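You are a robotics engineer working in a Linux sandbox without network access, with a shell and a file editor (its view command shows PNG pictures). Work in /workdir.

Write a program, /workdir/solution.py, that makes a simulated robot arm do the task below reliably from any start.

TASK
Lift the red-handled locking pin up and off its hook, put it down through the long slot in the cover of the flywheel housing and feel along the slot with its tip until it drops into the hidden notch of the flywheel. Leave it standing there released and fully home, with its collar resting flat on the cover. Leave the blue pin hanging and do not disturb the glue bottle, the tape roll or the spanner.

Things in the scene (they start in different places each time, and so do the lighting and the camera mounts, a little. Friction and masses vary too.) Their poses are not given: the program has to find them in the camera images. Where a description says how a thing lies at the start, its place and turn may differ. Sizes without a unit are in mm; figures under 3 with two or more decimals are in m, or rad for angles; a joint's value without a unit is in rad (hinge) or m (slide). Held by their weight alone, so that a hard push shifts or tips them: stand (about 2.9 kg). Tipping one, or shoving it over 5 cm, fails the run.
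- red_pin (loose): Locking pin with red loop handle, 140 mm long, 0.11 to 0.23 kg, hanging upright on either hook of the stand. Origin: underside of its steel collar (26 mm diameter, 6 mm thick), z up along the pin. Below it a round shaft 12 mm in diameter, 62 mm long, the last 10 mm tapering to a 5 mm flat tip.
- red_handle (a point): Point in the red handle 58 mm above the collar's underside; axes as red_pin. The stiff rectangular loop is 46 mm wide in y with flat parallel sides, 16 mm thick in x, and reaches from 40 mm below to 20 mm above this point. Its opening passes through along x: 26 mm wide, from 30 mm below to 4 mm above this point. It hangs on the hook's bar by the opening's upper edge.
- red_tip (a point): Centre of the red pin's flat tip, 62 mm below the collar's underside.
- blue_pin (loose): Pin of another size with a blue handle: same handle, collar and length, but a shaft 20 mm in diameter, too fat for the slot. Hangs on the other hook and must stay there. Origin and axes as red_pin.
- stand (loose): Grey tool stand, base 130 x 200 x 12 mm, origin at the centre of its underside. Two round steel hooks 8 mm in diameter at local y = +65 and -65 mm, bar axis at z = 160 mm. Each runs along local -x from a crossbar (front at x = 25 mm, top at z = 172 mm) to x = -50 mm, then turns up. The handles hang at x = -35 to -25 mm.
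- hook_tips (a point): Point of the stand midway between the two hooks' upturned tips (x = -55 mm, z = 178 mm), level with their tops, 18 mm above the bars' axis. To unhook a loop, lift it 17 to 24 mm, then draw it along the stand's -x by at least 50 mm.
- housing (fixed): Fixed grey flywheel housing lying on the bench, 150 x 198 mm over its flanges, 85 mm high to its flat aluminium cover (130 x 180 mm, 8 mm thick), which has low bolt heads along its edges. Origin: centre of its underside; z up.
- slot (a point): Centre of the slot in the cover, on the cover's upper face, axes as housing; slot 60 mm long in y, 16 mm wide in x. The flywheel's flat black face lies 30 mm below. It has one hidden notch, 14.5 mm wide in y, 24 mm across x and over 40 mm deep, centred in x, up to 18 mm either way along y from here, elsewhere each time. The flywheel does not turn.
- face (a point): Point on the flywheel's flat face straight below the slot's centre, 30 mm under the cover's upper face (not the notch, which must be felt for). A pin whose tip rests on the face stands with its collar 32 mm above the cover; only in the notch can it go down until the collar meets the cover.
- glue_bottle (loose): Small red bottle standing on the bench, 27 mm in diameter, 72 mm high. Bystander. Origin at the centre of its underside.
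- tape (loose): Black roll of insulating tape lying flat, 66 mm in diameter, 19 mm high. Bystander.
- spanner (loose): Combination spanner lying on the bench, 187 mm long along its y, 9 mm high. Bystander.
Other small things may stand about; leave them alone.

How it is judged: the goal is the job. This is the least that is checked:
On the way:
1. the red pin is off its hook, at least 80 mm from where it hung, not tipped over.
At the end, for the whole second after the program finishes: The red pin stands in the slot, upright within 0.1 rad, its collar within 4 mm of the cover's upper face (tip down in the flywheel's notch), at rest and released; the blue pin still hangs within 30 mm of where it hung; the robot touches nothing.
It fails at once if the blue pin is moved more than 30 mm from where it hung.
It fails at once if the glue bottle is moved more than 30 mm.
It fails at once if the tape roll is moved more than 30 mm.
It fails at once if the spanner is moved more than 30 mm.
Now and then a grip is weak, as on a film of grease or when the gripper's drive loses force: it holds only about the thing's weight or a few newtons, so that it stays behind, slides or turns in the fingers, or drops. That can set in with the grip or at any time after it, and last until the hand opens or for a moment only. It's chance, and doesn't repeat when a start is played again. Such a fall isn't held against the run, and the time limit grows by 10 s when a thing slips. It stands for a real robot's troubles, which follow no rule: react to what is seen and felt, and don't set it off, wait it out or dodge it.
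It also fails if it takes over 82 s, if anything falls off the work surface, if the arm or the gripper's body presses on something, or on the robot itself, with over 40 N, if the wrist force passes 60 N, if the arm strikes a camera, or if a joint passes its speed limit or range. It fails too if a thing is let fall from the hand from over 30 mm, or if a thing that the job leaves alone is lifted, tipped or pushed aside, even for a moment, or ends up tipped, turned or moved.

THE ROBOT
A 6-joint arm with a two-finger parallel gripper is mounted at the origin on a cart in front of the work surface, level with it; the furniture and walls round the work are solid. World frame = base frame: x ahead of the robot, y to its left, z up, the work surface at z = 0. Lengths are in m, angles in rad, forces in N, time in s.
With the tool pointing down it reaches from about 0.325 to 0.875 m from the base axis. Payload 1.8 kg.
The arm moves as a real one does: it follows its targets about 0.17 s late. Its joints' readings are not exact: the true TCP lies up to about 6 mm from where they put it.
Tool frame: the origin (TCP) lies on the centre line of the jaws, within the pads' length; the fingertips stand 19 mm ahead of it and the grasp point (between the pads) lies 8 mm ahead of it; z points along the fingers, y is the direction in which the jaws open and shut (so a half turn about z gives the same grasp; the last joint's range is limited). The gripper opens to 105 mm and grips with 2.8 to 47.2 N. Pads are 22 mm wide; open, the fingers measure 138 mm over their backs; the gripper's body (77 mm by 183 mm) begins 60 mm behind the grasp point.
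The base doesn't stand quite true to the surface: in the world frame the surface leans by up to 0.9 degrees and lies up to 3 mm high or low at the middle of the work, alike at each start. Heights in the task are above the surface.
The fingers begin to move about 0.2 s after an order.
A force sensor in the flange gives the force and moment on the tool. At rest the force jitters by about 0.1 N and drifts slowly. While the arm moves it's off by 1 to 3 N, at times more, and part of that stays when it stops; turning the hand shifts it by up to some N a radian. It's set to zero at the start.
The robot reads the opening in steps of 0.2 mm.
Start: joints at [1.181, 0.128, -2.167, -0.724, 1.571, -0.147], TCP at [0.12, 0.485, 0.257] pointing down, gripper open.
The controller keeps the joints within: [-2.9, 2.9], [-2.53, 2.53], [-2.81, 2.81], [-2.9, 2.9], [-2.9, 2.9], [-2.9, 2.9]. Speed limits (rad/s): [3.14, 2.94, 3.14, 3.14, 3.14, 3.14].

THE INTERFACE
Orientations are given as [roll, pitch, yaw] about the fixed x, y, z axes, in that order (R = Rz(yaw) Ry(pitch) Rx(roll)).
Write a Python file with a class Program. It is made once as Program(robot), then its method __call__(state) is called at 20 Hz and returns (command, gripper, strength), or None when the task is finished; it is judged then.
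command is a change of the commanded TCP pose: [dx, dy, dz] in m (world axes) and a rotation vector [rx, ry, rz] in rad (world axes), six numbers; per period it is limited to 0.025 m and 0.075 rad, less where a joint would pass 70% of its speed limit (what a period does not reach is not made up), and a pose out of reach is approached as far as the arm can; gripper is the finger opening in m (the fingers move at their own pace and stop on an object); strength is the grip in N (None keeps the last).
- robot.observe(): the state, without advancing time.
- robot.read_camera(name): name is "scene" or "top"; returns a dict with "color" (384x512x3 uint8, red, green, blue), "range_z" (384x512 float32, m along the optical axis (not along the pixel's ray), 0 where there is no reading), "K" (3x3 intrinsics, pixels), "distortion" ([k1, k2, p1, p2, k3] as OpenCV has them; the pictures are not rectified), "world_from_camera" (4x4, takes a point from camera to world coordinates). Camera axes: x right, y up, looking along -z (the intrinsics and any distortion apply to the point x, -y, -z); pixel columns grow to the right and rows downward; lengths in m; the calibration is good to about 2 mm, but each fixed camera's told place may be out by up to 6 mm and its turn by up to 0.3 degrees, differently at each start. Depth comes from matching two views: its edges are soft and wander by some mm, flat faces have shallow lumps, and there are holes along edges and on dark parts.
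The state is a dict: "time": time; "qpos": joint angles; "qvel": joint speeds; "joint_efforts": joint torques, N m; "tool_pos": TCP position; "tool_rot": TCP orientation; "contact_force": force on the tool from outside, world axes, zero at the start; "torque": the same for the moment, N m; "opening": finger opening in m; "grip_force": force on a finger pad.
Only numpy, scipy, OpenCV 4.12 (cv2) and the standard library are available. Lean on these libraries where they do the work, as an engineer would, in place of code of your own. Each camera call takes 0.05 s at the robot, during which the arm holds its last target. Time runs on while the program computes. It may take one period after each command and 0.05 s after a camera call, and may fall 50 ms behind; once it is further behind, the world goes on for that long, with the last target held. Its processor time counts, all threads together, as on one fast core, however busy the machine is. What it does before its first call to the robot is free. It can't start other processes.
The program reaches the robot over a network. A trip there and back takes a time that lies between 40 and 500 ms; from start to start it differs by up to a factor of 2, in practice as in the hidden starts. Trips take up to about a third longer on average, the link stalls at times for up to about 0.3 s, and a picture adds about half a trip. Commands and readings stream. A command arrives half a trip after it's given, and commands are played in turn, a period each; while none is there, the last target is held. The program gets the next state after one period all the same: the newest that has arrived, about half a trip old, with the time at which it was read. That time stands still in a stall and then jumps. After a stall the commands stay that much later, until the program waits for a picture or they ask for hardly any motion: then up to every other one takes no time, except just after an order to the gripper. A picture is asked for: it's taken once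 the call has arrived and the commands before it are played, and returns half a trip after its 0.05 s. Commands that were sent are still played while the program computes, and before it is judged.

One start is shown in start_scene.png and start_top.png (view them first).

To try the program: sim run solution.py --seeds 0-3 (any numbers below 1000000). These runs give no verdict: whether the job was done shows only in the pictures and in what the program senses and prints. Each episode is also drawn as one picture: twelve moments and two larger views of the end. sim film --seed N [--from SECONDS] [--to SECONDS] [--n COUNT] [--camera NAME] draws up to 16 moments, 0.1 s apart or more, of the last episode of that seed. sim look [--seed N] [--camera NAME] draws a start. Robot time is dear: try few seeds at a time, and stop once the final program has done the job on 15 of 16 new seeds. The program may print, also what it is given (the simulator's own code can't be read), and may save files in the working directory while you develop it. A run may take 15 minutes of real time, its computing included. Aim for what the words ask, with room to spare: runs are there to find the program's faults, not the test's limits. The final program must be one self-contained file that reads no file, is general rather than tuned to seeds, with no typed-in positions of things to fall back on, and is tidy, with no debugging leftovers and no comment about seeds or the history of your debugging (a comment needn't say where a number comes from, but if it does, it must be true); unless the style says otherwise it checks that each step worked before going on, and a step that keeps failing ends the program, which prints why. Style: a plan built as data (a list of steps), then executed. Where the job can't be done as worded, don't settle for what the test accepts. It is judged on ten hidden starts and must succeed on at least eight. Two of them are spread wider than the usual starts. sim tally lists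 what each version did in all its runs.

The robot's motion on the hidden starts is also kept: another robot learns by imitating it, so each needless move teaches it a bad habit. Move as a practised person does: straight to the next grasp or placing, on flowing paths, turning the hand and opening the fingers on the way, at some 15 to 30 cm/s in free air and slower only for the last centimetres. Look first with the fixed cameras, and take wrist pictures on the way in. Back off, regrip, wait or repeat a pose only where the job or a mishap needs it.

View /workdir/start_scene.png

View /workdir/start_top.png

```bash
cd /workdir; ls -la; sim --help; sim run --help; sim look --help; sim film --help; nproc; python3 -c "import matplotlib; print(matplotlib.__version__)"
```

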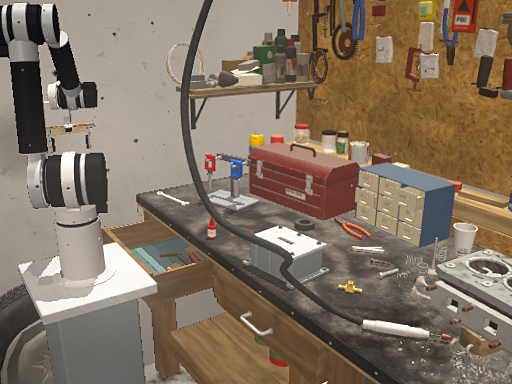

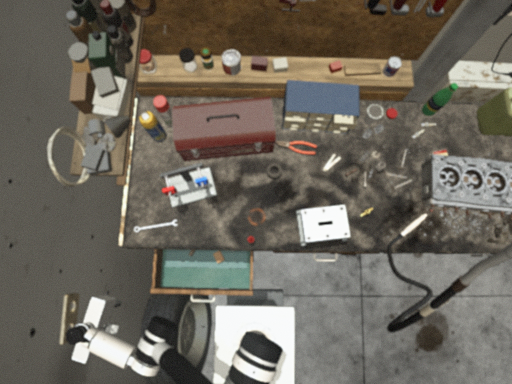

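```text
total 680
drwxr-xr-x  3 agent agent   4096 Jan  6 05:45 .
drwxr-xr-x 23 root  root    4096 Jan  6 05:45 ..
drwxr-xr-x  2 agent agent   4096 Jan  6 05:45 pics
-rw-r--r--  1 agent agent 333996 Jan  1  1970 start_scene.png
-rw-r--r--  1 agent agent 348036 Jan  1  1970 start_top.png
usage: sim [-h] {run,look,film,tally} ...

positional arguments:
  {run,look,film,tally}

options:
  -h, --help            show this help message and exit
usage: sim run [-h] [--seeds SEEDS] [--film] program

positional arguments:
  program

options:
  -h, --help     show this help message and exit
  --seeds SEEDS
  --film
usage: sim look [-h] [--seed SEED] [--camera CAMERA]

options:
  -h, --help       show this help message and exit
  --seed SEED
  --camera CAMERA
usage: sim film [-h] [--seed SEED] [--from START] [--to STOP] [--n N]
                [--camera CAMERA]

options:
  -h, --help       show this help message and exit
  --seed SEED
  --from START
  --to STOP
  --n N
  --camera CAMERA
4
Traceback (most recent call last):
  File "<string>", line 1, in <module>
    import matplotlib; print(matplotlib.__version__)
    ^^^^^^^^^^^^^^^^^
ModuleNotFoundError: No module named 'matplotlib'
```

```bash
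cd /workdir; mkdir -p data; cat > cap.py <<'E'
import numpy as np, pickle, os, time
class Program:
    def __init__(s, robot): s.r=robot
    def __call__(s, st):
        out={'st':st,'scene':[],'top':[]}
        print(st)
        for i in range(3):
            for c in ('scene','top'):
                out[c].append(s.r.read_camera(c)); print(c,s.r.observe()['time'])
        n=time.time_ns()
        pickle.dump(out,open(f'/workdir/data/c{n}.pkl','wb')); print('saved',n)
        return None
E
sim run cap.py --seeds 0-5; ls data pics; sim look --seed 7
```

```text
seed 0: ran (2.7 s)
  peaks (forces smoothed over 0.04 s; joint_speed as a share of its limit): {'wrist_N': 0.01, 'joint_speed': 0.0}
  printed:
    {'time': 0.0, 'qpos': array([ 1.18128165,  0.12878869, -2.16787175, -0.72373559,  1.57079823,
           -0.14673881]), 'qvel': array([ 0.0021107 , -0.00106662, -0.00392768, -0.00134254, -0.00272619,
            0.00023143]), 'joint_efforts': array([ 1.35388735e-01, -1.63664354e+01,  1.93739135e+01, -3.34443008e+00,
           -6.57863052e-03,  1.99218384e-02]), 'tool_pos': array([0.12000516, 0.48484914, 0.2565996 ]), 'tool_rot': array([-3.14127955e+00,  2.10536571e-03,  1.32802079e+00]), 'contact_force': array([0., 0., 0.]), 'torque': array([-6.93017145e-05, -9.75097264e-04,  5.89846476e-04]), 'grip_force': 0.0, 'opening': 0.105324}
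    scene 0.175
    top 0.4
    scene 0.6333
    top 0.8583
    scene 1.1083
    top 1.3417
    saved 1799214631127727320
seed 1: ran (3.02 s)
  peaks (forces smoothed over 0.04 s; joint_speed as a share of its limit): {'wrist_N': 0.01, 'joint_speed': 0.0}
  printed:
    {'time': 0.0, 'qpos': array([ 1.1812996 ,  0.12880514, -2.16789678, -0.72375346,  1.5708033 ,
           -0.14669133]), 'qvel': array([-4.15289053e-04,  7.14029986e-04, -3.38893041e-03,  2.56953336e-05,
            4.30285867e-03,  3.41864855e-03]), 'joint_efforts': array([  0.1460972 , -16.43118946,  19.39835392,  -3.33709662,
             0.04798931,   0.04615464]), 'tool_pos': array([0.11999284, 0.48484512, 0.256584  ]), 'tool_rot': array([-3.14127119e+00,  2.12800185e-03,  1.32799126e+00]), 'contact_force': array([0., 0., 0.]), 'torque': array([0.01130193, 0.00753419, 0.00425869]), 'grip_force': 0.0, 'opening': 0.105324}
    scene 0.2083
    top 0.5
    scene 0.775
    top 1.0667
    scene 1.35
    top 1.6333
    saved 1799214631329312494
seed 2: ran (3.07 s)
  peaks (forces smoothed over 0.04 s; joint_speed as a share of its limit): {'wrist_N': 0.01, 'joint_speed': 0.0}
  printed:
    {'time': 0.0, 'qpos': array([ 1.18132376,  0.12880576, -2.16788523, -0.72373727,  1.57078377,
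           -0.14667693]), 'qvel': array([-0.00087081, -0.00156659,  0.00205319,  0.00149566,  0.00253291,
           -0.00245449]), 'joint_efforts': array([ 1.35566131e-01, -1.64747178e+01,  1.93719837e+01, -3.34541451e+00,
           -2.09787026e-03, -3.54014804e-02]), 'tool_pos': array([0.11998527, 0.48484797, 0.25658553]), 'tool_rot': array([-3.14128977e+00,  2.13606731e-03,  1.32800103e+00]), 'contact_force': array([0., 0., 0.]), 'torque': array([-0.0001735 ,  0.00164192,  0.00123816]), 'grip_force': 0.0, 'opening': 0.105324}
    scene 0.2083
    top 0.5083
    scene 0.8
    top 1.1
    scene 1.3833
    top 1.675
    saved 1799214631780438916
seed 3: ran (3.07 s)
  peaks (forces smoothed over 0.04 s; joint_speed as a share of its limit): {'wrist_N': 0.01, 'joint_speed': 0.0}
  printed:
    {'time': 0.0, 'qpos': array([ 1.18130635,  0.12880253, -2.16790316, -0.72373931,  1.57082746,
           -0.14670079]), 'qvel': array([-0.00147236,  0.0018952 ,  0.00013007,  0.00222278, -0.00040204,
           -0.00159669]), 'joint_efforts': array([ 9.42358219e-02, -1.65478498e+01,  1.93608588e+01, -3.29001381e+00,
            2.12045261e-02, -6.91215203e-03]), 'tool_pos': array([0.11998313, 0.48484277, 0.25657959]), 'tool_rot': array([-3.14124465e+00,  2.14219675e-03,  1.32800748e+00]), 'contact_force': array([0., 0., 0.]), 'torque': array([-0.00889738,  0.00139358,  0.0067827 ]), 'grip_force': 0.0, 'opening': 0.105324}
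    scene 0.2083
    top 0.5
    scene 0.7917
    top 1.0917
    scene 1.3917
    top 1.6917
    saved 1799214631524892309
seed 4: ran (2.64 s)
  peaks (forces smoothed over 0.04 s; joint_speed as a share of its limit): {'wrist_N': 0.01, 'joint_speed': 0.0}
  printed:
    {'time': 0.0, 'qpos': array([ 1.18130383,  0.1288059 , -2.1678903 , -0.72372491,  1.57080705,
           -0.14670201]), 'qvel': array([-0.00011513,  0.00093509, -0.00130867, -0.00145277, -0.00136637,
            0.00110033]), 'joint_efforts': array([  0.12695425, -16.5130322 ,  19.36063762,  -3.32583185,
            -0.04625998,  -0.02685305]), 'tool_pos': array([0.11998897, 0.48484314, 0.2565807 ]), 'tool_rot': array([-3.14126412e+00,  2.15003228e-03,  1.32800618e+00]), 'contact_force': array([0., 0., 0.]), 'torque': array([ 0.00157833, -0.002952  ,  0.01381389]), 'grip_force': 0.0, 'opening': 0.105324}
    scene 0.1667
    top 0.4
    scene 0.625
    top 0.8417
    scene 1.0667
    top 1.2917
    saved 1799214639663165390
seed 5: ran (2.55 s)
  peaks (forces smoothed over 0.04 s; joint_speed as a share of its limit): {'wrist_N': 0.01, 'joint_speed': 0.0}
  printed:
    {'time': 0.0, 'qpos': array([ 1.1813077 ,  0.12878687, -2.16789497, -0.72376668,  1.57081046,
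           -0.14672457]), 'qvel': array([ 0.00127666,  0.00392519, -0.00205051, -0.00308252,  0.00144537,
            0.00017399]), 'joint_efforts': array([  0.13183875, -16.60353739,  19.31117684,  -3.30307169,
            -0.0595136 ,   0.02315934]), 'tool_pos': array([0.11998902, 0.48485008, 0.25659653]), 'tool_rot': array([-3.14126891e+00,  2.09399691e-03,  1.32803259e+00]), 'contact_force': array([0., 0., 0.]), 'torque': array([-0.01329436, -0.00467577, -0.00113419]), 'grip_force': 0.0, 'opening': 0.105324}
    scene 0.1583
    top 0.3667
    scene 0.575
    top 0.775
    scene 0.9917
    top 1.2
    saved 1799214639563805098
6 run
data:
c1799214631127727320.pkl
c1799214631329312494.pkl
c1799214631524892309.pkl
c1799214631780438916.pkl
c1799214639563805098.pkl
c1799214639663165390.pkl

pics:
picture: /workdir/pics/look_1.png
```

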